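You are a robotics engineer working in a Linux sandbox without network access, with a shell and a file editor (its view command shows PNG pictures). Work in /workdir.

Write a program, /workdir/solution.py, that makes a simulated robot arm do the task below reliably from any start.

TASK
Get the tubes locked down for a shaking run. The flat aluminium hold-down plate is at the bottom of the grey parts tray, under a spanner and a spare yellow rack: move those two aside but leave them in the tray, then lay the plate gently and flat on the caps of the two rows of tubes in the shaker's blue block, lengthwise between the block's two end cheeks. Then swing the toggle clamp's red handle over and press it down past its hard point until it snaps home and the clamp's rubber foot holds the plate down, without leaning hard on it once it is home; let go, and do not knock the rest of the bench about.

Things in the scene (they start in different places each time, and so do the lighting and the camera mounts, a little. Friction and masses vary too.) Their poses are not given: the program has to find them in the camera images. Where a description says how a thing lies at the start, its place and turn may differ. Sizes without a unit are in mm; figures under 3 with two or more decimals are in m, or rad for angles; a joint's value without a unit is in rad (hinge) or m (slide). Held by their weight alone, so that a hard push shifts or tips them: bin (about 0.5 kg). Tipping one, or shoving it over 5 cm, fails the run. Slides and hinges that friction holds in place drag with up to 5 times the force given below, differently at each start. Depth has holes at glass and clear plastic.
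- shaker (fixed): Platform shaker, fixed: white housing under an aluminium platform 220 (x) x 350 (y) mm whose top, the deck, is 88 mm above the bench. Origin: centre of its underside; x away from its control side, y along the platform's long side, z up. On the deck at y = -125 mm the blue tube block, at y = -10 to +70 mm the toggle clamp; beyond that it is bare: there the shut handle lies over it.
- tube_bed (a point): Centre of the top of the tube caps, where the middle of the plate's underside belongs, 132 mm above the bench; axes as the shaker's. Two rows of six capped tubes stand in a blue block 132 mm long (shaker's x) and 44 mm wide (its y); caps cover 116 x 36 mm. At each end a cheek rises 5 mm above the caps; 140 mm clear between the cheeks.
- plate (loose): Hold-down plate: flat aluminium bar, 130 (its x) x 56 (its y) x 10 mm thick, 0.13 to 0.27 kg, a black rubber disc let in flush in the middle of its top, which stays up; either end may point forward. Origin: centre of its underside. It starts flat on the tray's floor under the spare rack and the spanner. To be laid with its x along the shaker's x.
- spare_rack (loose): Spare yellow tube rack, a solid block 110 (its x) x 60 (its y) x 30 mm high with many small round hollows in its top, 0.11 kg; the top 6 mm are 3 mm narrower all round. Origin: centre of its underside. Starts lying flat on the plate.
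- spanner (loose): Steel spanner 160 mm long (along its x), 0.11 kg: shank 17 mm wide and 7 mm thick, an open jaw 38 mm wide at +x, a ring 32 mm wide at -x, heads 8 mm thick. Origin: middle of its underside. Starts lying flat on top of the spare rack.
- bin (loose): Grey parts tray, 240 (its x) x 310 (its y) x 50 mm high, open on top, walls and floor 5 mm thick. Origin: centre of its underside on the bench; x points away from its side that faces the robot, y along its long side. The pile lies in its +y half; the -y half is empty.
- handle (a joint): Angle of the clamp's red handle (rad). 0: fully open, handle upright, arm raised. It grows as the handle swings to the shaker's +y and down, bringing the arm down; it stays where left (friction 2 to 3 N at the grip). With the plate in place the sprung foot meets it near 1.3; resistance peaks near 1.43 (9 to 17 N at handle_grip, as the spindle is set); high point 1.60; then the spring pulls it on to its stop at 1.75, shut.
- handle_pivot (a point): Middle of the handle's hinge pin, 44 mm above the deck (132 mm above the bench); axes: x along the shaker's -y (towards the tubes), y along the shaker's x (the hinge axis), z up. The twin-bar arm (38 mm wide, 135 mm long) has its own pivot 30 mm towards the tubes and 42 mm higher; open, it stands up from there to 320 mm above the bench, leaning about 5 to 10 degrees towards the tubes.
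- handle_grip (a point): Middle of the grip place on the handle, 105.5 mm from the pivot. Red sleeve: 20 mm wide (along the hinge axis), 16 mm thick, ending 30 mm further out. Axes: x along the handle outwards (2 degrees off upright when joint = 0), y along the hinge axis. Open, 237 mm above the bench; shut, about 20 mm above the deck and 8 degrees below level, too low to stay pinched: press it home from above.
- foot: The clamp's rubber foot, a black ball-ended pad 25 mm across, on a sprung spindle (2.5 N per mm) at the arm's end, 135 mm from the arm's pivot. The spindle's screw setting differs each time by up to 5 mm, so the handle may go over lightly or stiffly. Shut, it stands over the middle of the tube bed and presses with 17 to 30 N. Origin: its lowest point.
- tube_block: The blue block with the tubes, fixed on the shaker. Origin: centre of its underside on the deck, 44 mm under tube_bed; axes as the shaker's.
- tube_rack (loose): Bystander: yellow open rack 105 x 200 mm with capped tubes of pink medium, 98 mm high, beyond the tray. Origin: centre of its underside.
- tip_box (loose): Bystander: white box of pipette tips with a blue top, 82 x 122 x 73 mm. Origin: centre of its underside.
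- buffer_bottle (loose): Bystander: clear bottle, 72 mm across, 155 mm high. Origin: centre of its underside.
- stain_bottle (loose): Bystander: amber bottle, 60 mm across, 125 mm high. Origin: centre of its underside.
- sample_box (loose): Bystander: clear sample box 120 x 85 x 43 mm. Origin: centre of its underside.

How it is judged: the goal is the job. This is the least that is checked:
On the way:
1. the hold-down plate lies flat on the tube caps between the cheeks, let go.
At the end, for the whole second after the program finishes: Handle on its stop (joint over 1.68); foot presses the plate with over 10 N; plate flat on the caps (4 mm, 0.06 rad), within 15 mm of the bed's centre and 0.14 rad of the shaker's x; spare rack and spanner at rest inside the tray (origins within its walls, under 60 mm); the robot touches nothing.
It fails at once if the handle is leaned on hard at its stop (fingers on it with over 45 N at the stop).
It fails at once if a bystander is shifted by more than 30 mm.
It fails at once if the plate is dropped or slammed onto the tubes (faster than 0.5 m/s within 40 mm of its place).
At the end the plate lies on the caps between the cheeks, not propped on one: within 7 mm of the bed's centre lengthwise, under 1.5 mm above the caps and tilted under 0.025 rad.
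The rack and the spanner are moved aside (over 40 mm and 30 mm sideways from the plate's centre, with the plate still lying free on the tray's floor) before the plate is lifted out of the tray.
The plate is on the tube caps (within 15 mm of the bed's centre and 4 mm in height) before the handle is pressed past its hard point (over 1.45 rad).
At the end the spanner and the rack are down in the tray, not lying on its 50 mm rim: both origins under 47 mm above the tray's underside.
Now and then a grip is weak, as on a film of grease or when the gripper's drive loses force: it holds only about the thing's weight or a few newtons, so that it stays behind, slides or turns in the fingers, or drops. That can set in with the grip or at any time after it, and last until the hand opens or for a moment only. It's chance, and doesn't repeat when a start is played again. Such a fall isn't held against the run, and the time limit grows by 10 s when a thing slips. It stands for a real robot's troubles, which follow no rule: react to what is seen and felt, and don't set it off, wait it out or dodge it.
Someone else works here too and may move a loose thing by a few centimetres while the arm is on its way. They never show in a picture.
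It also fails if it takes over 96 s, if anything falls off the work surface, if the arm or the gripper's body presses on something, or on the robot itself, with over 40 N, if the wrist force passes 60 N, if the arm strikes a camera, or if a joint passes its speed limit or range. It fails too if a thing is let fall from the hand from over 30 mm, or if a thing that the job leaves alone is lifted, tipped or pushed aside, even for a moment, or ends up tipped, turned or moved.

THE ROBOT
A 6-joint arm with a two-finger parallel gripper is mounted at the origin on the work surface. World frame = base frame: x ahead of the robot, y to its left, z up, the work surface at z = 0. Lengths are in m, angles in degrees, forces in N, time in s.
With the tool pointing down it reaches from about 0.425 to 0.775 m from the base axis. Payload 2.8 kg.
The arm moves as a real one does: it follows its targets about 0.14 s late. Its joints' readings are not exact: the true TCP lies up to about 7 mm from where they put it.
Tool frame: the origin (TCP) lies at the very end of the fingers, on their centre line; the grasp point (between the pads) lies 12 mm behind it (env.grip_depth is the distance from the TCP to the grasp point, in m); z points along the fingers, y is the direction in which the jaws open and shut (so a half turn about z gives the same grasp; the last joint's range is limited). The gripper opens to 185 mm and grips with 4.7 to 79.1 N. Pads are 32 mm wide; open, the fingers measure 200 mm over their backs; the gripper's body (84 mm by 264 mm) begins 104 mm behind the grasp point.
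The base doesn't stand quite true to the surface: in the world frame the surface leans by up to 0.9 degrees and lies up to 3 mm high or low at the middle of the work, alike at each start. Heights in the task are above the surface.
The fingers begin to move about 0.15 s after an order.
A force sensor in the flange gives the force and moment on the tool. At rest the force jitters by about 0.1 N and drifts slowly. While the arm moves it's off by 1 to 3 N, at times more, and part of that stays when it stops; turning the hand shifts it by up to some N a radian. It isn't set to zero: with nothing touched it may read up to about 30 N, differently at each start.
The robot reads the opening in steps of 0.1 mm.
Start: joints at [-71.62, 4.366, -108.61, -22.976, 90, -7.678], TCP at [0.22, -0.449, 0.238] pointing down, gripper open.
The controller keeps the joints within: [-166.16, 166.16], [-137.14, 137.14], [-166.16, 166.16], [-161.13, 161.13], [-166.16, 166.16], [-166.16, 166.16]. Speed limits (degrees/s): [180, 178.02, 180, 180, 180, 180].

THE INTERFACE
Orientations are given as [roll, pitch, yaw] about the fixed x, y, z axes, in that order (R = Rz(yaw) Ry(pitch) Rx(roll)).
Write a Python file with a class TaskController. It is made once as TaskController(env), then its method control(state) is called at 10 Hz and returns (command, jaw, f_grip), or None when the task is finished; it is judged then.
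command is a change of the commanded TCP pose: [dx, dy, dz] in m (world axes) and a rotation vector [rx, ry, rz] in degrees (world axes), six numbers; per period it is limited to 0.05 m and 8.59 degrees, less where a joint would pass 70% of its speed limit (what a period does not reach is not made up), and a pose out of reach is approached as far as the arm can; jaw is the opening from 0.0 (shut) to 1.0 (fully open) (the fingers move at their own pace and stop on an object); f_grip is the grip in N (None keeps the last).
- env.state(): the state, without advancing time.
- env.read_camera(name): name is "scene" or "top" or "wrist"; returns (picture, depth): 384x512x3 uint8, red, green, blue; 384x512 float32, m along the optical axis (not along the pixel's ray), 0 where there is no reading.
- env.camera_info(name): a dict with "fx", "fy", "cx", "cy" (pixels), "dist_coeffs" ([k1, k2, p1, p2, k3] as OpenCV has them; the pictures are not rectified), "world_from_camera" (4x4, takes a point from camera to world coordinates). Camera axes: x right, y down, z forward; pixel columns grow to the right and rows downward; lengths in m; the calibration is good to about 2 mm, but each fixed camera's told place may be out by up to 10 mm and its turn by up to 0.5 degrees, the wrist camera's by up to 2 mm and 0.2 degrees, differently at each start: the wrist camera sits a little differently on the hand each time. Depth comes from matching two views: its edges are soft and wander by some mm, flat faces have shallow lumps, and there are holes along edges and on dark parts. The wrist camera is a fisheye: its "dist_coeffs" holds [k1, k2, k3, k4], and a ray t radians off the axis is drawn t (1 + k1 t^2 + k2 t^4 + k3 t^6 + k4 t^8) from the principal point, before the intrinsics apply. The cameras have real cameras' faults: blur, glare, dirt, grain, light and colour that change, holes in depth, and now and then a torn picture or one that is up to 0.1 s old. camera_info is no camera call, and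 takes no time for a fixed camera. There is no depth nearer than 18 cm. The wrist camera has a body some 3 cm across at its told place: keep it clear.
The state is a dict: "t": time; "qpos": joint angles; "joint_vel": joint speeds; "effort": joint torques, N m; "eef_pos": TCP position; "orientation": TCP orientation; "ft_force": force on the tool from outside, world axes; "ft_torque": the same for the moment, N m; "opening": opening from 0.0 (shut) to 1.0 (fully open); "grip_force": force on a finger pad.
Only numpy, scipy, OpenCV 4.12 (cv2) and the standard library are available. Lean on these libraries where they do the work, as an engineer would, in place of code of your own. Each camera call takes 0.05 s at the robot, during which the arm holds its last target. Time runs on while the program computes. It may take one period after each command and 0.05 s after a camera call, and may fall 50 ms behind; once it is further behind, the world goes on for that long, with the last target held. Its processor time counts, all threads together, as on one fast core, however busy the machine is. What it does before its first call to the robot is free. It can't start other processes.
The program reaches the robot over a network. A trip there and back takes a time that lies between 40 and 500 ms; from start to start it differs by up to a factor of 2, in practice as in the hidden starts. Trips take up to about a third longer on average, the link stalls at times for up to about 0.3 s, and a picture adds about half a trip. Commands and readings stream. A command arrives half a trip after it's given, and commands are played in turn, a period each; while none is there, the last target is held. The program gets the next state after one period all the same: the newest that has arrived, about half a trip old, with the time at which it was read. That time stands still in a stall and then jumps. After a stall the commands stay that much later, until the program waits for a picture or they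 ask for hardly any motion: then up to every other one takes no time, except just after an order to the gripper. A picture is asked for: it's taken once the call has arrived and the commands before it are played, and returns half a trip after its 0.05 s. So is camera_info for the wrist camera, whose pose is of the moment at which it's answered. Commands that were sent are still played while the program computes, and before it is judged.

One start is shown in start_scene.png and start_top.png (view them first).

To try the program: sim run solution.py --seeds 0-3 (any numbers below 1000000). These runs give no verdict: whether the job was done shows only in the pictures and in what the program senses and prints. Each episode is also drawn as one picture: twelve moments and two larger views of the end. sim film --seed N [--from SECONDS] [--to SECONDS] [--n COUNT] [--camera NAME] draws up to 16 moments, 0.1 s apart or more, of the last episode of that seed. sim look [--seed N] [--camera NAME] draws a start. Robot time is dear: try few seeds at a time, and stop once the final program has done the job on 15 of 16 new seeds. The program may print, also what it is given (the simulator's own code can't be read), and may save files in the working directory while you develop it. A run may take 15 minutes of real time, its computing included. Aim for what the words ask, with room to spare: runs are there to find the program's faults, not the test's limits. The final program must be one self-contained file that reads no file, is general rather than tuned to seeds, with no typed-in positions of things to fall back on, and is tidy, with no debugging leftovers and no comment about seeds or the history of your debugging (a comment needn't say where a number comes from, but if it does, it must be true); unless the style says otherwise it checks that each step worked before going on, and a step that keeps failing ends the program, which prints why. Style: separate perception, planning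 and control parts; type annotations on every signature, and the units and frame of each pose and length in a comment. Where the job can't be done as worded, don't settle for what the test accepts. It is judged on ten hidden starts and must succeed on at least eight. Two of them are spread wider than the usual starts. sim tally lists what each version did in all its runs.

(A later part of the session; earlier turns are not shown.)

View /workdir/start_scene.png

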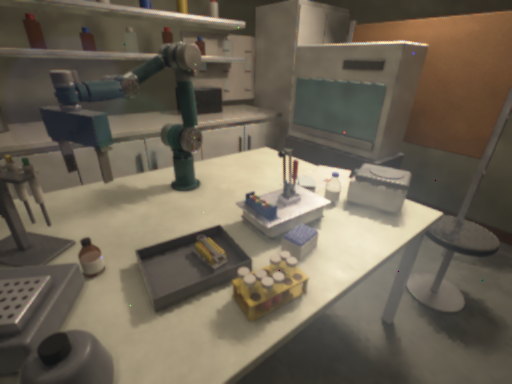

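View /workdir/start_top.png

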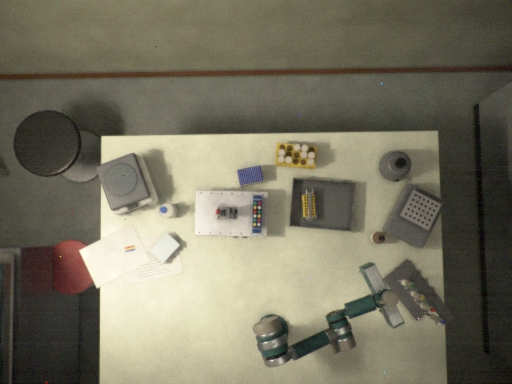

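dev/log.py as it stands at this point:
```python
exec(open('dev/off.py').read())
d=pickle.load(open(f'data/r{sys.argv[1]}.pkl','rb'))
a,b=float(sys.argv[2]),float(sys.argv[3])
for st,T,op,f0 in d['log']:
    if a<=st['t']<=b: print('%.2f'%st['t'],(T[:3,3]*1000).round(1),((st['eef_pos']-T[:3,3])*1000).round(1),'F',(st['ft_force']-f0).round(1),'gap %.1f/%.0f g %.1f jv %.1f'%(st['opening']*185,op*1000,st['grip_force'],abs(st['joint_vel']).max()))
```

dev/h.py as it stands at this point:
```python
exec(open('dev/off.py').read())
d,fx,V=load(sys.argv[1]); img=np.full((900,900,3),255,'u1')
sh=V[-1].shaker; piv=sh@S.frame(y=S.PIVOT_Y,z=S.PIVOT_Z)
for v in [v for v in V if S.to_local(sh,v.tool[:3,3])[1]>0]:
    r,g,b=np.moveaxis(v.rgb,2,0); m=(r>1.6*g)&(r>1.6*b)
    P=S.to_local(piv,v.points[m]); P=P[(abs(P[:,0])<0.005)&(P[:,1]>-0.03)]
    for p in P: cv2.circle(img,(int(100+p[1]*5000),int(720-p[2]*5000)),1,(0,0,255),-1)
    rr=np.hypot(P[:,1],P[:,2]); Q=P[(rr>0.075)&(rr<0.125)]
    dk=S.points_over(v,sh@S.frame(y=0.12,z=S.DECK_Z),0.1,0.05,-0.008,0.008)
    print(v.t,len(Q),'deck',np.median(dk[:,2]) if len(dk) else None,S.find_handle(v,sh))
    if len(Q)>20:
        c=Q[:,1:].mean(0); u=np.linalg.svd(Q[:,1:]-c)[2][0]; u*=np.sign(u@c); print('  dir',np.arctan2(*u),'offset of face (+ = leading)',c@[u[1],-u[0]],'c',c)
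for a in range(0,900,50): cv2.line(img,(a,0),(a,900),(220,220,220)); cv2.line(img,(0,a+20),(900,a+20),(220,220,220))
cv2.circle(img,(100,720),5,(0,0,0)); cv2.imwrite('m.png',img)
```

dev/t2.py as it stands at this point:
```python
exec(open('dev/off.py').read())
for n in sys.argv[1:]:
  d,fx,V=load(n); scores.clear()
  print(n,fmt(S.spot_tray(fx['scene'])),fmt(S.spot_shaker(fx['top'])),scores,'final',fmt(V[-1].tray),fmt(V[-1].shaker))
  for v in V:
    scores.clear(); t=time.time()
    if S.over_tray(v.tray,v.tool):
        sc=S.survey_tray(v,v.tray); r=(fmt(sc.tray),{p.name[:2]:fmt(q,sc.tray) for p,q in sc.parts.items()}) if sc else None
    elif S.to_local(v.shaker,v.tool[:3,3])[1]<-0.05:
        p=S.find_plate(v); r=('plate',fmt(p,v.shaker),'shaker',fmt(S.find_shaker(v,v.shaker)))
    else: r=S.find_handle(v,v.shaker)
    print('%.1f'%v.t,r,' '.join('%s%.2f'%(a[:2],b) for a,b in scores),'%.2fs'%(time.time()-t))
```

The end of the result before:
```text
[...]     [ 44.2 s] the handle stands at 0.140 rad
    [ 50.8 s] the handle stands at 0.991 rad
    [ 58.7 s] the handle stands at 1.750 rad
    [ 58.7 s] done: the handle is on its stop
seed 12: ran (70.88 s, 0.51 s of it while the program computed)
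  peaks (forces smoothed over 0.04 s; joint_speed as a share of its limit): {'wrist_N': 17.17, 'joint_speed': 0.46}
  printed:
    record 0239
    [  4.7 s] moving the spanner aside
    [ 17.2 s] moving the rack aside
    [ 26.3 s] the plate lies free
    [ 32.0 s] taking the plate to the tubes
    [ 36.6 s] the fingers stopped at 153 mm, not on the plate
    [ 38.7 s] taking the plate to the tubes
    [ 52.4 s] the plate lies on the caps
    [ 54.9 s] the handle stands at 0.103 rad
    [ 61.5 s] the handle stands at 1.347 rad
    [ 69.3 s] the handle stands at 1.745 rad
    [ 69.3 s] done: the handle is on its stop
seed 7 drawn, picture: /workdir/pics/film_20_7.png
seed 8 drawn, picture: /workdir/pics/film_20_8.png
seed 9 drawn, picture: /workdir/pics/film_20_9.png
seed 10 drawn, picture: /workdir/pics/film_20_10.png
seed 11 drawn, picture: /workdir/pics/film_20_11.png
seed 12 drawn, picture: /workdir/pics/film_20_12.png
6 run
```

```bash
cd /workdir; python3 dev/log.py 0239 34.5 37.6 | cut -c1-110; echo; python3 dev/log.py 3374 58 66.5 | cut -c1-110; echo; python3 dev/log.py 8897 57.5 60.5 | cut -c1-110; python3 dev/h.py 8897; python3 dev/t2.py 0239 8897
```

```text
34.57 [ 552.5 -237.1    9.8] [ 0.3 -0.6  2.8] F [ 0.  -0.1 -0.4] gap 154.1/154 g 0.0 jv 0.8
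34.68 [ 552.5 -237.1    9.3] [ 0.3 -0.6  2.6] F [ 0.1 -0.  -0.2] gap 154.1/154 g 0.0 jv 0.8
34.77 [ 552.5 -237.1    8.8] [ 0.  -0.4  2.5] F [ 0.5 -0.  -0.3] gap 154.1/154 g 0.0 jv 0.8
34.88 [ 552.5 -237.1    8.3] [ 0.  -0.4  2.4] F [ 0.2 -0.  -0.1] gap 154.1/154 g 0.0 jv 0.8
34.98 [ 552.5 -237.1    7.8] [ 0.1 -0.5  2.4] F [ 0.  -0.3  0.3] gap 154.1/154 g 0.0 jv 0.8
35.08 [ 552.5 -237.1    7.3] [ 0.1 -0.5  2.5] F [ 0.1 -0.2 -0.2] gap 154.1/154 g 0.0 jv 0.7
35.18 [ 552.5 -237.1    6.8] [ 0.2 -0.5  2.5] F [ 0.2 -0.1 -0.4] gap 154.1/154 g 0.0 jv 0.7
35.27 [ 552.5 -237.1    6.3] [ 0.2 -0.5  2.6] F [ 0.2 -0.8 -0.3] gap 154.1/154 g 0.0 jv 0.8
35.38 [ 552.5 -237.1    5.8] [ 0.3 -0.6  2.6] F [-0.1 -0.1 -0.5] gap 154.1/154 g 0.0 jv 0.8
35.48 [ 552.5 -237.1    5.3] [ 0.2 -0.5  2.5] F [ 0.2  0.1 -0.6] gap 154.1/154 g 0.0 jv 0.7
35.58 [ 552.5 -237.1    7.2] [ 0.  -0.4  0. ] F [-3.6  3.3  9.4] gap 154.1/154 g 4.7 jv 0.7
35.68 [ 552.5 -237.1    9.7] [ 0.2 -0.5 -2.4] F [-4.9  3.8 12.4] gap 154.1/154 g 6.3 jv 1.0
35.77 [ 552.5 -237.1   12.2] [ 0.4 -0.6 -4.9] F [-5.   4.1 14. ] gap 154.1/154 g 7.2 jv 0.0
35.87 [ 552.5 -237.1   12.2] [ 0.4 -0.6 -4.9] F [-5.   4.2 14.3] gap 154.1/154 g 7.1 jv 0.0
35.98 [ 552.5 -237.1   12.2] [ 0.1 -0.5 -4.7] F [ 0.1  0.5 -0.3] gap 154.1/154 g 0.0 jv 3.7
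36.08 [ 552.5 -237.1   12.2] [-0.6 -0.1 -3.1] F [-0.1  0.1 -0.2] gap 154.1/154 g 0.0 jv 3.5
36.18 [ 552.5 -237.1   12.2] [-0.5 -0.1 -1.1] F [-0.1  0.3 -0.3] gap 154.1/154 g 0.0 jv 1.8
36.28 [ 552.5 -237.1   12.2] [-0.5 -0.1 -0.4] F [ 0.   0.6 -0.4] gap 154.1/0 g 0.0 jv 0.8
36.33 [ 552.5 -237.1   12.2] [-0.6 -0.1 -0.3] F [-0.   0.8 -0.6] gap 154.1/0 g 0.0 jv 0.5
36.33 [ 552.5 -237.1   12.2] [-0.6 -0.1 -0.3] F [-0.   0.8 -0.6] gap 154.1/0 g 0.0 jv 0.5
36.57 [ 552.5 -237.1   12.2] [-0.6 -0.1  0. ] F [ 0.3  0.2 -0.8] gap 152.7/154 g 0.0 jv 0.1
36.68 [ 552.5 -237.1   12.2] [-0.6 -0.1  0.1] F [ 0.2  0.4 -0.7] gap 135.1/154 g 0.0 jv 0.1
36.78 [ 552.5 -237.1   12.2] [-0.6 -0.   0.1] F [ 0.2  0.2 -1.2] gap 129.5/154 g 55.0 jv 0.1
36.88 [ 552.5 -237.1   18. ] [-0.6 -0.  -5.7] F [ 0.1 -0.  -0.9] gap 129.5/154 g 55.0 jv 0.1
36.98 [ 552.5 -237.1   33.8] [ -0.6  -0.  -21.5] F [ 0.1  0.5 -0.8] gap 131.6/154 g 0.0 jv 0.1
37.08 [ 552.5 -237.1   55.5] [ -0.2  -0.3 -42.8] F [ 0.2  0.3 -0.2] gap 145.5/154 g 0.0 jv 0.6
37.17 [ 552.5 -237.1   77.1] [ -0.2  -0.3 -64.1] F [ 0.2  0.4 -1.2] gap 152.9/154 g 0.0 jv 3.4
37.27 [ 552.5 -237.1   92.9] [ -0.8   0.  -77.1] F [ 0.5 -0.2 -1.8] gap 153.9/154 g 0.0 jv 12.5
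37.38 [ 552.5 -237.1   98.7] [ -1.    0.2 -72.6] F [ 0.1 -0.6 -2.1] gap 153.9/154 g 0.0 jv 24.4
37.48 [ 552.5 -237.1   98.7] [ -0.5  -0.1 -53. ] F [ 0.6 -0.1 -0.9] gap 153.9/154 g 0.0 jv 33.2
37.58 [ 552.5 -237.1   98.7] [  0.3  -0.6 -33.3] F [-0.6  0.3 -0.8] gap 154.1/154 g 0.0 jv 33.3

58.05 [560.2 321.3 171.2] [-0.1 -7.1 19.7] F [-1.3 -1.3  5.4] gap 0.4/0 g 2.7 jv 6.2
58.15 [560.4 322.5 166.2] [-0.  -6.1 20.1] F [-1.3 -0.4  5.5] gap 0.4/0 g 2.8 jv 6.7
58.25 [560.6 323.5 161.3] [ 0.1 -5.1 20.4] F [-1.1 -0.5  6.6] gap 0.4/0 g 2.9 jv 7.0
58.35 [560.8 324.3 156.4] [ 0.2 -4.1 20.3] F [-0.9  0.3  6.2] gap 0.4/0 g 3.0 jv 7.2
58.45 [560.9 324.8 151.8] [ 0.3 -3.  20.1] F [-1.   0.4  7.5] gap 0.4/0 g 3.1 jv 7.5
58.55 [561.  325.2 147.5] [ 0.4 -2.  19.6] F [-0.6  0.5  6.8] gap 0.4/0 g 3.2 jv 7.5
58.65 [561.1 325.3 143.4] [ 0.6 -1.1 19. ] F [-2.1 -0.5  9.5] gap 0.4/0 g 4.7 jv 7.3
58.75 [561.2 325.4 139.7] [ 0.7 -0.3 18.3] F [-4.2  0.3 10.8] gap 0.4/0 g 5.5 jv 7.3
58.86 [561.2 325.3 136.4] [ 0.8  0.5 16.8] F [-3.9  0.5 12. ] gap 0.4/0 g 5.8 jv 7.2
58.95 [561.3 325.2 133.6] [ 0.8  1.1 15.9] F [-4.   1.5 11.4] gap 0.4/0 g 5.7 jv 6.8
59.05 [561.3 325.  131.2] [ 0.9  1.6 14.3] F [-2.7  2.4 11.1] gap 0.4/0 g 5.4 jv 6.4
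59.15 [561.3 324.9 129.4] [ 0.9  1.9 12.5] F [-2.   2.7 10.4] gap 0.4/0 g 4.9 jv 5.8
59.25 [561.3 324.7 128. ] [ 0.9  2.1 10.6] F [-1.3  2.8  9.5] gap 0.4/0 g 4.4 jv 5.1
59.34 [561.3 324.6 127.2] [0.9 2.2 8.8] F [-0.9  3.3  8.4] gap 0.4/0 g 4.1 jv 4.4
59.46 [561.3 324.6 127. ] [0.9 2.2 6.4] F [0.9 3.5 7.4] gap 0.4/0 g 3.6 jv 3.4
59.54 [561.3 324.6 127. ] [0.8 2.2 4.9] F [1.4 3.2 6.8] gap 0.4/0 g 3.4 jv 2.7
59.66 [561.3 324.6 127. ] [0.8 2.1 3.5] F [2.5 3.1 6.8] gap 0.4/0 g 3.2 jv 1.5
59.76 [561.3 324.6 127. ] [0.8 2.1 2.8] F [3.  2.2 6.2] gap 0.4/0 g 3.1 jv 0.7
59.86 [561.3 324.6 127. ] [0.8 2.1 2.6] F [3.  2.  6.3] gap 0.4/0 g 3.1 jv 0.2
59.96 [561.3 324.6 127. ] [0.8 2.1 2.5] F [3.  2.2 6.5] gap 0.4/0 g 3.1 jv 0.1
60.05 [561.3 324.6 127. ] [0.8 2.1 2.5] F [3.  2.1 6.1] gap 0.4/0 g 3.1 jv 0.0
60.16 [561.3 324.6 127. ] [0.8 2.1 2.5] F [2.7 2.  6.7] gap 0.4/0 g 3.1 jv 0.0
60.25 [561.3 324.6 127. ] [0.8 2.1 2.5] F [2.8 2.  6.5] gap 0.4/0 g 3.1 jv 0.1
60.35 [561.3 324.6 127. ] [0.8 2.1 2.5] F [3.  2.  6.4] gap 0.4/0 g 3.1 jv 0.0
60.45 [561.3 324.6 127. ] [0.8 2.1 2.5] F [2.9 1.7 6.4] gap 0.4/0 g 3.1 jv 0.0
60.52 [561.3 324.6 127. ] [0.8 2.1 2.5] F [3.1 1.9 6.3] gap 0.4/0 g 3.1 jv 0.0
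60.52 [561.3 324.6 127. ] [0.8 2.1 2.5] F [3.1 1.9 6.3] gap 0.4/0 g 3.1 jv 0.0
60.75 [561.3 324.6 127. ] [0.8 2.1 2.5] F [3.  2.1 6.3] gap 0.4/0 g 3.1 jv 0.1
60.85 [561.3 324.6 127. ] [0.8 2.1 2.5] F [3.  2.  6.5] gap 0.4/0 g 3.1 jv 0.0
60.95 [561.3 324.6 127. ] [0.8 2.1 2.5] F [3.1 1.9 6.4] gap 0.4/0 g 3.1 jv 0.0
61.06 [561.3 324.6 127. ] [0.8 2.1 2.5] F [3.  2.  6.2] gap 0.4/0 g 3.1 jv 0.0
61.16 [561.3 324.6 126.5] [0.8 2.2 3. ] F [3.1 1.8 6.4] gap 0.4/0 g 3.1 jv 0.1
61.25 [561.3 324.5 126. ] [0.8 2.2 3.5] F [3.1 1.8 6.3] gap 0.4/0 g 3.1 jv 0.0
61.35 [561.3 324.5 126. ] [0.8 2.2 3.5] F [3.2 1.9 6.3] gap 0.4/0 g 3.1 jv 0.1
61.46 [561.3 324.5 126. ] [0.8 2.2 3.2] F [3.  1.7 6.4] gap 0.4/0 g 3.1 jv 1.0
61.56 [561.3 324.4 125.5] [0.8 2.2 3.2] F [3.6 1.7 6. ] gap 0.4/0 g 3.0 jv 0.5
61.66 [561.3 324.4 125.5] [0.8 2.2 3. ] F [3.8 1.6 5.7] gap 0.4/0 g 3.0 jv 0.1
61.75 [561.3 324.4 125. ] [0.8 2.3 3.4] F [3.4 1.2 5.9] gap 0.4/0 g 3.0 jv 0.4
61.85 [561.3 324.4 125. ] [0.8 2.3 3.2] F [3.8 1.5 5.6] gap 0.4/0 g 3.0 jv 0.4
61.94 [561.3 324.3 124.5] [0.8 2.3 3.5] F [3.9 1.3 6.1] gap 0.4/0 g 2.9 jv 0.5
62.05 [561.3 324.3 124.5] [0.8 2.3 3.2] F [4.2 1.1 5.5] gap 0.4/0 g 2.9 jv 0.3
62.15 [561.3 324.2 124. ] [0.8 2.4 3.5] F [4.1 0.7 5.7] gap 0.4/0 g 2.9 jv 0.4
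62.25 [561.3 324.2 124. ] [0.7 2.4 3.2] F [4.6 0.6 5.6] gap 0.4/0 g 2.9 jv 0.4
62.35 [561.3 324.2 123.5] [0.7 2.4 3.5] F [4.2 0.4 5.7] gap 0.4/0 g 2.8 jv 0.4
62.45 [561.3 324.2 123.5] [0.7 2.4 3.2] F [4.7 0.4 5.2] gap 0.4/0 g 2.8 jv 0.4
62.55 [561.3 324.1 123. ] [0.7 2.5 3.5] F [ 4.6 -0.1  5.6] gap 0.4/0 g 2.8 jv 0.5
62.65 [561.3 324.1 123. ] [0.7 2.4 3.2] F [5.2 0.1 5.7] gap 0.4/0 g 2.8 jv 0.4
62.75 [561.3 324.  122.5] [0.7 2.5 3.5] F [ 5.  -0.1  5.3] gap 0.4/0 g 2.8 jv 0.5
62.85 [561.3 324.  122.5] [0.7 2.5 3.2] F [ 5.1 -0.6  5.3] gap 0.4/0 g 2.7 jv 0.4
62.96 [561.3 323.9 122. ] [0.7 2.6 3.4] F [ 5.  -1.2  5.7] gap 0.4/0 g 2.7 jv 0.6
63.05 [561.3 323.9 122. ] [0.7 2.5 3.2] F [ 5.7 -1.2  5.6] gap 0.4/0 g 2.7 jv 0.4
63.15 [561.3 323.9 121.5] [0.7 2.6 3.5] F [ 5.5 -0.7  5.6] gap 0.4/0 g 2.7 jv 0.5
63.25 [561.3 323.9 121.5] [0.7 2.6 3.2] F [ 5.5 -0.9  5.6] gap 0.4/0 g 2.7 jv 0.5
63.34 [561.3 323.8 121. ] [0.7 2.6 3.5] F [ 5.5 -1.3  5.7] gap 0.4/0 g 2.7 jv 0.5
63.46 [561.3 323.8 121. ] [0.6 2.6 3.2] F [ 5.4 -1.1  5.6] gap 0.4/0 g 2.6 jv 0.3
63.56 [561.3 323.7 120.5] [0.6 2.7 3.4] F [ 5.6 -1.2  5.6] gap 0.4/0 g 2.6 jv 0.5
63.64 [561.3 323.7 120.5] [0.6 2.6 3.2] F [ 5.5 -1.1  5.6] gap 0.4/0 g 2.6 jv 0.4
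63.75 [561.3 323.6 120. ] [0.6 2.7 3.4] F [ 5.8 -0.9  5.6] gap 0.4/0 g 2.6 jv 0.5
63.86 [561.3 323.6 120. ] [0.6 2.7 3.1] F [ 5.8 -0.8  5.5] gap 0.4/0 g 2.6 jv 0.3
63.95 [561.3 323.5 119.5] [0.6 2.7 3.4] F [ 5.5 -1.   5.5] gap 0.4/0 g 2.6 jv 0.4
64.06 [561.3 323.5 119.5] [0.5 2.7 3.1] F [ 5.5 -0.7  5.1] gap 0.4/0 g 2.5 jv 0.4
64.15 [561.3 323.4 119. ] [0.5 2.8 3.4] F [ 5.3 -1.4  5.4] gap 0.4/0 g 2.5 jv 0.5
64.25 [561.3 323.4 119. ] [0.4 2.8 3.1] F [ 5.6 -1.   5.2] gap 0.4/0 g 2.5 jv 0.5
64.35 [561.3 323.3 118.5] [0.4 2.8 3.3] F [ 5.4 -1.3  5.4] gap 0.4/0 g 2.5 jv 0.5
64.45 [561.3 323.3 118.5] [0.4 2.8 3. ] F [ 5.2 -0.9  4.9] gap 0.4/0 g 2.5 jv 0.3
64.55 [561.3 323.3 118.1] [0.3 2.9 3.3] F [ 5.1 -1.3  5.1] gap 0.4/0 g 2.4 jv 0.5
64.65 [561.3 323.2 117.6] [0.3 2.9 3.5] F [ 5.1 -1.   5.3] gap 0.4/0 g 2.4 jv 0.4
64.75 [561.3 323.2 117.6] [0.3 2.9 3.2] F [ 5.  -1.4  5. ] gap 0.4/0 g 2.4 jv 0.5
64.85 [561.3 323.1 117.1] [0.2 3.  3.4] F [ 4.9 -1.7  5. ] gap 0.4/0 g 2.4 jv 0.8
64.95 [561.3 323.  116.6] [0.1 3.1 3.4] F [ 5.1 -1.5  5.1] gap 0.4/0 g 2.4 jv 0.5
65.06 [561.3 323.  116.6] [0.1 3.  3.2] F [ 5.  -1.9  5.2] gap 0.4/0 g 2.4 jv 0.5
65.15 [561.3 322.9 116.1] [0.1 3.1 3.4] F [ 5.1 -1.8  5.1] gap 0.4/0 g 2.4 jv 0.8
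65.25 [561.3 322.9 116.1] [0.2 3.1 3.2] F [ 3.  -2.5  8.6] gap 0.4/0 g 4.0 jv 0.3
65.35 [561.3 322.9 116.1] [0.3 3.1 3.2] F [ 2.  -2.9  9.5] gap 0.4/0 g 4.5 jv 0.5
65.45 [561.3 322.9 121.1] [ 0.3  3.1 -1.9] F [ 1.  -3.6 11.3] gap 0.4/0 g 5.3 jv 0.4
65.54 [561.3 322.9 126.1] [ 0.3  3.1 -6.9] F [ 0.6 -3.7 11.7] gap 0.4/0 g 5.6 jv 0.2
65.65 [561.3 322.9 131.1] [  0.3   3.1 -11.9] F [ 0.2 -3.5 11.9] gap 0.4/0 g 5.6 jv 0.0
65.76 [561.3 322.9 136.3] [ -0.3   2.9 -17. ] F [6.2 2.1 5.1] gap 0.4/70 g 3.0 jv 7.6
65.85 [561.3 322.9 150.1] [ -2.9   1.5 -30.2] F [ 0.9 -0.2 -0.9] gap 0.4/70 g 0.0 jv 12.0
65.96 [561.3 322.9 167.1] [ -3.7   0.8 -42.3] F [-0.8  0.3 -1.2] gap 0.4/70 g 0.0 jv 9.2
66.05 [561.3 322.9 180.8] [ -2.4   0.4 -48.1] F [-1.1 -1.4 -1. ] gap 4.5/70 g 0.0 jv 16.1
66.15 [561.3 322.9 186.1] [ -1.4  -0.  -40.9] F [ 0. -1. -2.] gap 20.9/70 g 0.0 jv 23.2
66.24 [561.3 322.9 186.1] [ -0.8   0.  -26.7] F [-0.8 -0.1 -0.8] gap 37.9/70 g 0.0 jv 24.9
66.35 [561.3 322.9 186.1] [  0.1   0.5 -10.9] F [-0.2 -1.  -0.6] gap 58.2/70 g 0.0 jv 17.7
66.44 [561.3 322.9 186.1] [ 0.4  0.6 -2.9] F [-0.1 -0.2  0.7] gap 68.2/70 g 0.0 jv 9.2

57.55 [554.2 287.3 127.4] [0.  0.9 9.2] F [-0.3  3.2  4.1] gap 0.4/0 g 2.1 jv 5.7
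57.58 [554.2 287.1 126. ] [-0.   1.   9.8] F [-0.1  3.1  3.4] gap 0.4/0 g 1.9 jv 5.5
57.58 [554.3 287.1 125.2] [-0.   1.1 10.6] F [-0.1  3.1  3.4] gap 0.4/0 g 1.9 jv 5.5
57.85 [554.3 287.  124.9] [-0.8  0.7  4.8] F [1.2 0.4 1.3] gap 0.4/0 g 0.7 jv 0.7
57.95 [554.3 287.  124.9] [-0.7  0.7  4.7] F [-0.5 -0.5  2.3] gap 0.4/0 g 0.7 jv 1.5
58.05 [554.3 287.  124.9] [-0.7  0.7  3.5] F [ 0.1 -1.   1.5] gap 0.4/0 g 0.5 jv 2.7
58.15 [554.3 287.  124.9] [-0.8  0.7  2. ] F [ 0.4 -0.9  0.6] gap 0.4/0 g 0.3 jv 2.1
58.25 [554.3 287.  124.9] [-0.8  0.7  1. ] F [ 0.2  0.1 -0.1] gap 0.4/0 g 0.1 jv 1.2
58.35 [554.3 287.  124.9] [-0.7  0.5  0.5] F [-0.2  0.8  0.2] gap 0.4/0 g 0.1 jv 0.7
58.45 [554.3 287.  124.4] [-0.4  0.2  1.1] F [0.  0.4 0.2] gap 0.4/0 g 0.0 jv 0.4
58.55 [554.3 286.9 123.9] [-0.2  0.   1.6] F [-0.2  0.5  0.2] gap 0.4/0 g 0.0 jv 0.2
58.65 [554.3 286.8 123.4] [ 0.  -0.1  2.2] F [-0.1  0.2  0.2] gap 0.4/0 g 0.0 jv 0.4
58.75 [554.3 286.8 122.9] [ 0.3 -0.1  2.7] F [0.1 0.6 0.7] gap 0.4/0 g 0.0 jv 0.8
58.85 [554.4 286.7 122.4] [ 0.1 -0.2  2.4] F [-0.1  0.5 -0.2] gap 0.4/0 g 0.0 jv 0.8
58.95 [554.4 286.6 121.9] [-0.  -0.3  2.3] F [-0.1  0.2 -0.4] gap 0.4/0 g 0.0 jv 0.9
59.05 [554.4 286.5 121.4] [ 0.  -0.3  2.3] F [-0.3  0.1  0.1] gap 0.4/0 g 0.0 jv 1.0
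59.15 [554.4 286.5 120.9] [ 0.1 -0.2  2.4] F [ 0.   0.3 -0.3] gap 0.4/0 g 0.0 jv 0.9
59.25 [554.4 286.4 120.4] [ 0.1 -0.2  2.4] F [ 0.2  0.3 -0.3] gap 0.4/0 g 0.0 jv 0.8
59.35 [554.4 286.3 119.9] [ 0.1 -0.2  2.4] F [-0.2  0.2 -0.1] gap 0.4/0 g 0.0 jv 0.9
59.45 [554.5 286.2 119.5] [ 0.1 -0.2  2.4] F [-0.3  0.2  0.1] gap 0.4/0 g 0.0 jv 0.9
59.55 [554.5 286.2 119. ] [ 0.1 -0.2  2.4] F [-0.1  0.  -0.1] gap 0.4/0 g 0.0 jv 0.9
59.65 [554.5 286.1 118.5] [ 0.1 -0.2  2.4] F [-0.   0.5  0.1] gap 0.4/0 g 0.0 jv 1.0
59.75 [554.5 286.  118. ] [ 0.1 -0.2  2.4] F [-0.1  0.6 -0. ] gap 0.4/0 g 0.0 jv 0.9
59.85 [554.5 285.9 117.5] [ 0.1 -0.2  2.4] F [-0.3  0.   1. ] gap 0.4/0 g 0.5 jv 1.0
59.95 [554.5 285.9 122.5] [ 0.2 -0.1 -2.7] F [-3.6 -0.8  5.4] gap 0.4/0 g 2.5 jv 0.8
60.05 [554.5 285.9 127.5] [ 0.3 -0.1 -7.8] F [-6.7 -1.4  8.8] gap 0.4/0 g 4.4 jv 0.8
60.15 [554.5 285.9 132.5] [  0.3  -0.1 -12.9] F [-7.2 -1.4 10.1] gap 0.4/0 g 5.0 jv 0.0
60.25 [554.5 285.9 137.7] [ -0.1  -0.3 -17.9] F [3.7 3.8 4. ] gap 0.4/70 g 2.0 jv 5.0
60.35 [554.5 285.9 151.5] [ -2.3  -1.6 -30.5] F [-0.2 -0.4 -1.3] gap 0.4/70 g 0.0 jv 10.3
60.45 [554.5 285.9 168.5] [ -1.6  -1.5 -41.2] F [-0.  -0.5 -0.3] gap 0.4/70 g 0.0 jv 9.3
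46.8833 2 deck 0.0014746289 (0.055297421031745814, 0.0006943614682498158)
53.2917 228 deck 0.0021139462 (0.9833503624040936, 0.0008376967382810879)
  dir 0.9268905290320686 offset of face (+ = leading) 0.0039547160002869 c [0.0833 0.0576]
61.3333 221 deck 0.0017024868 (1.7271940596996358, 9.915065772866591e-05)
  dir 1.7010367455928534 offset of face (+ = leading) 0.0007278374772421827 c [ 0.0992 -0.0137]
0239 (525.6 -299.8 0.0 yaw -6.6 tilt 0.0) (512.3 202.4 0.0 yaw -8.7 tilt 0.0) [('TRAY', 0.43), ('DECK', 0.83)] final (529.7 -304.3 3.6 yaw -6.2 tilt 1.1) (512.0 186.8 3.4 yaw -7.1 tilt 1.2)
2.4 ('(529.0 -303.6 3.8 yaw -6.4 tilt 0.9)', {'sp': '(5.2 74.1 52.2 yaw -12.4 tilt 0.2)', 'ra': '(6.6 65.9 45.1 yaw 0.2 tilt 0.2)'}) TR0.53 SP0.62 SP0.70 RA0.61 0.45s
4.2 ('(528.9 -303.5 2.7 yaw -6.4 tilt 1.0)', {'sp': '(5.4 74.3 52.0 yaw -11.8 tilt 0.1)'}) TR0.46 SP0.47 SP0.61 RA0.37 0.35s
16.7 ('(529.5 -304.1 3.5 yaw -6.2 tilt 1.1)', {'sp': '(2.5 -2.9 12.0 yaw -0.8 tilt 0.2)', 'ra': '(7.3 65.2 45.1 yaw -0.2 tilt 0.1)'}) TR0.54 SP0.80 SP0.79 RA0.87 0.34s
25.9 ('(529.7 -304.3 3.6 yaw -6.2 tilt 1.1)', {'sp': '(2.2 -2.8 12.1 yaw -0.6 tilt 0.2)', 'ra': '(4.9 -67.4 35.1 yaw -0.0 tilt 0.1)', 'pl': '(16.3 69.5 15.1 yaw 1.2 tilt 0.1)'}) TR0.55 SP0.79 SP0.79 RA0.88 PL0.90 PL0.90 0.43s
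28.7 ('plate', '(108.6 -425.6 19.6 yaw 3.5 tilt 1.3)', 'shaker', '(512.0 186.8 3.4 yaw -7.1 tilt 1.2)') PL0.89 PL0.90 CA0.66 0.19s
31.6 ('(529.5 -304.4 2.9 yaw -6.3 tilt 1.0)', {'sp': '(2.3 -2.5 12.4 yaw -0.4 tilt 0.0)', 'ra': '(4.0 -67.4 35.3 yaw -0.1 tilt 0.2)', 'pl': '(15.7 69.4 15.3 yaw 1.4 tilt 0.1)'}) TR0.58 SP0.80 SP0.81 RA0.88 PL0.92 PL0.92 0.45s
38.3 ('(530.0 -304.5 3.6 yaw -6.3 tilt 1.1)', {'sp': '(2.4 -2.9 12.1 yaw -0.5 tilt 0.0)', 'ra': '(4.8 -67.6 35.2 yaw -0.2 tilt 0.1)', 'pl': '(15.8 69.3 15.1 yaw 1.1 tilt 0.2)'}) TR0.56 SP0.80 SP0.82 RA0.88 PL0.91 PL0.91 0.43s
44.4 None TR0.29 0.10s
52.1 ('plate', '(1.2 -125.1 141.9 yaw -0.2 tilt 0.0)', 'shaker', 'None') PL0.85 PL0.84 CA0.13 0.17s
54.6 (0.10334124115997018, 0.0004388638803714583)  0.01s
61.2 (1.346986447523029, -0.0008830226920897109)  0.01s
69.0 (1.7452867116936903, -0.000940811091629171)  0.01s
8897 (569.8 -341.1 0.0 yaw 7.1 tilt 0.0) (578.9 150.2 0.0 yaw 6.7 tilt 0.0) [('TRAY', 0.47), ('DECK', 0.81)] final (578.3 -345.5 5.7 yaw 7.5 tilt 1.1) (572.1 145.8 4.1 yaw 6.7 tilt 1.0)
2.4 ('(579.4 -347.5 5.9 yaw 7.4 tilt 1.1)', {'sp': '(-34.2 70.5 51.4 yaw 4.4 tilt 0.1)', 'ra': '(-29.0 66.7 44.8 yaw -5.0 tilt 0.4)'}) TR0.52 SP0.55 SP0.62 RA0.60 0.34s
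4.2 ('(579.3 -347.0 5.0 yaw 7.5 tilt 1.1)', {'sp': '(-34.1 70.5 51.9 yaw 4.3 tilt 0.1)'}) TR0.46 SP0.56 SP0.63 RA0.36 0.38s
16.4 ('(578.6 -345.9 5.6 yaw 7.5 tilt 1.0)', {'sp': '(-3.0 -16.4 12.0 yaw -0.0 tilt 0.0)', 'ra': '(-28.6 68.5 44.9 yaw -7.7 tilt 0.2)'}) TR0.56 SP0.80 SP0.80 RA0.89 0.37s
25.8 ('(578.3 -345.5 5.7 yaw 7.5 tilt 1.1)', {'sp': '(-2.8 -16.6 11.8 yaw -0.1 tilt 0.1)', 'ra': '(2.6 -79.7 34.9 yaw 0.1 tilt 0.2)', 'pl': '(-18.5 59.2 15.1 yaw -12.4 tilt 0.0)'}) TR0.58 SP0.79 SP0.80 RA0.89 PL0.93 PL0.92 0.43s
28.4 ('plate', '(-74.8 -430.8 20.8 yaw -12.5 tilt 1.1)', 'shaker', '(572.1 145.8 4.1 yaw 6.7 tilt 1.0)') PL0.73 PL0.74 CA0.64 0.20s
31.1 ('(578.1 -346.1 5.0 yaw 7.4 tilt 1.0)', {'sp': '(-2.3 -16.3 12.0 yaw -0.1 tilt 0.0)', 'ra': '(2.3 -79.3 34.9 yaw 0.0 tilt 0.2)', 'pl': '(-18.8 59.7 15.1 yaw -12.1 tilt 0.1)'}) TR0.55 SP0.80 SP0.81 RA0.90 PL0.92 PL0.92 0.43s
37.4 None TR0.23 0.09s
44.6 ('plate', '(0.6 -126.0 142.1 yaw 0.8 tilt 0.1)', 'shaker', 'None') PL0.86 PL0.85 CA0.12 0.26s
46.9 (0.055297421031745814, 0.0006943614682498158)  0.01s
53.3 (0.9833503624040936, 0.0008376967382810879)  0.01s
61.3 (1.7271940596996358, 9.915065772866591e-05)  0.01s
```

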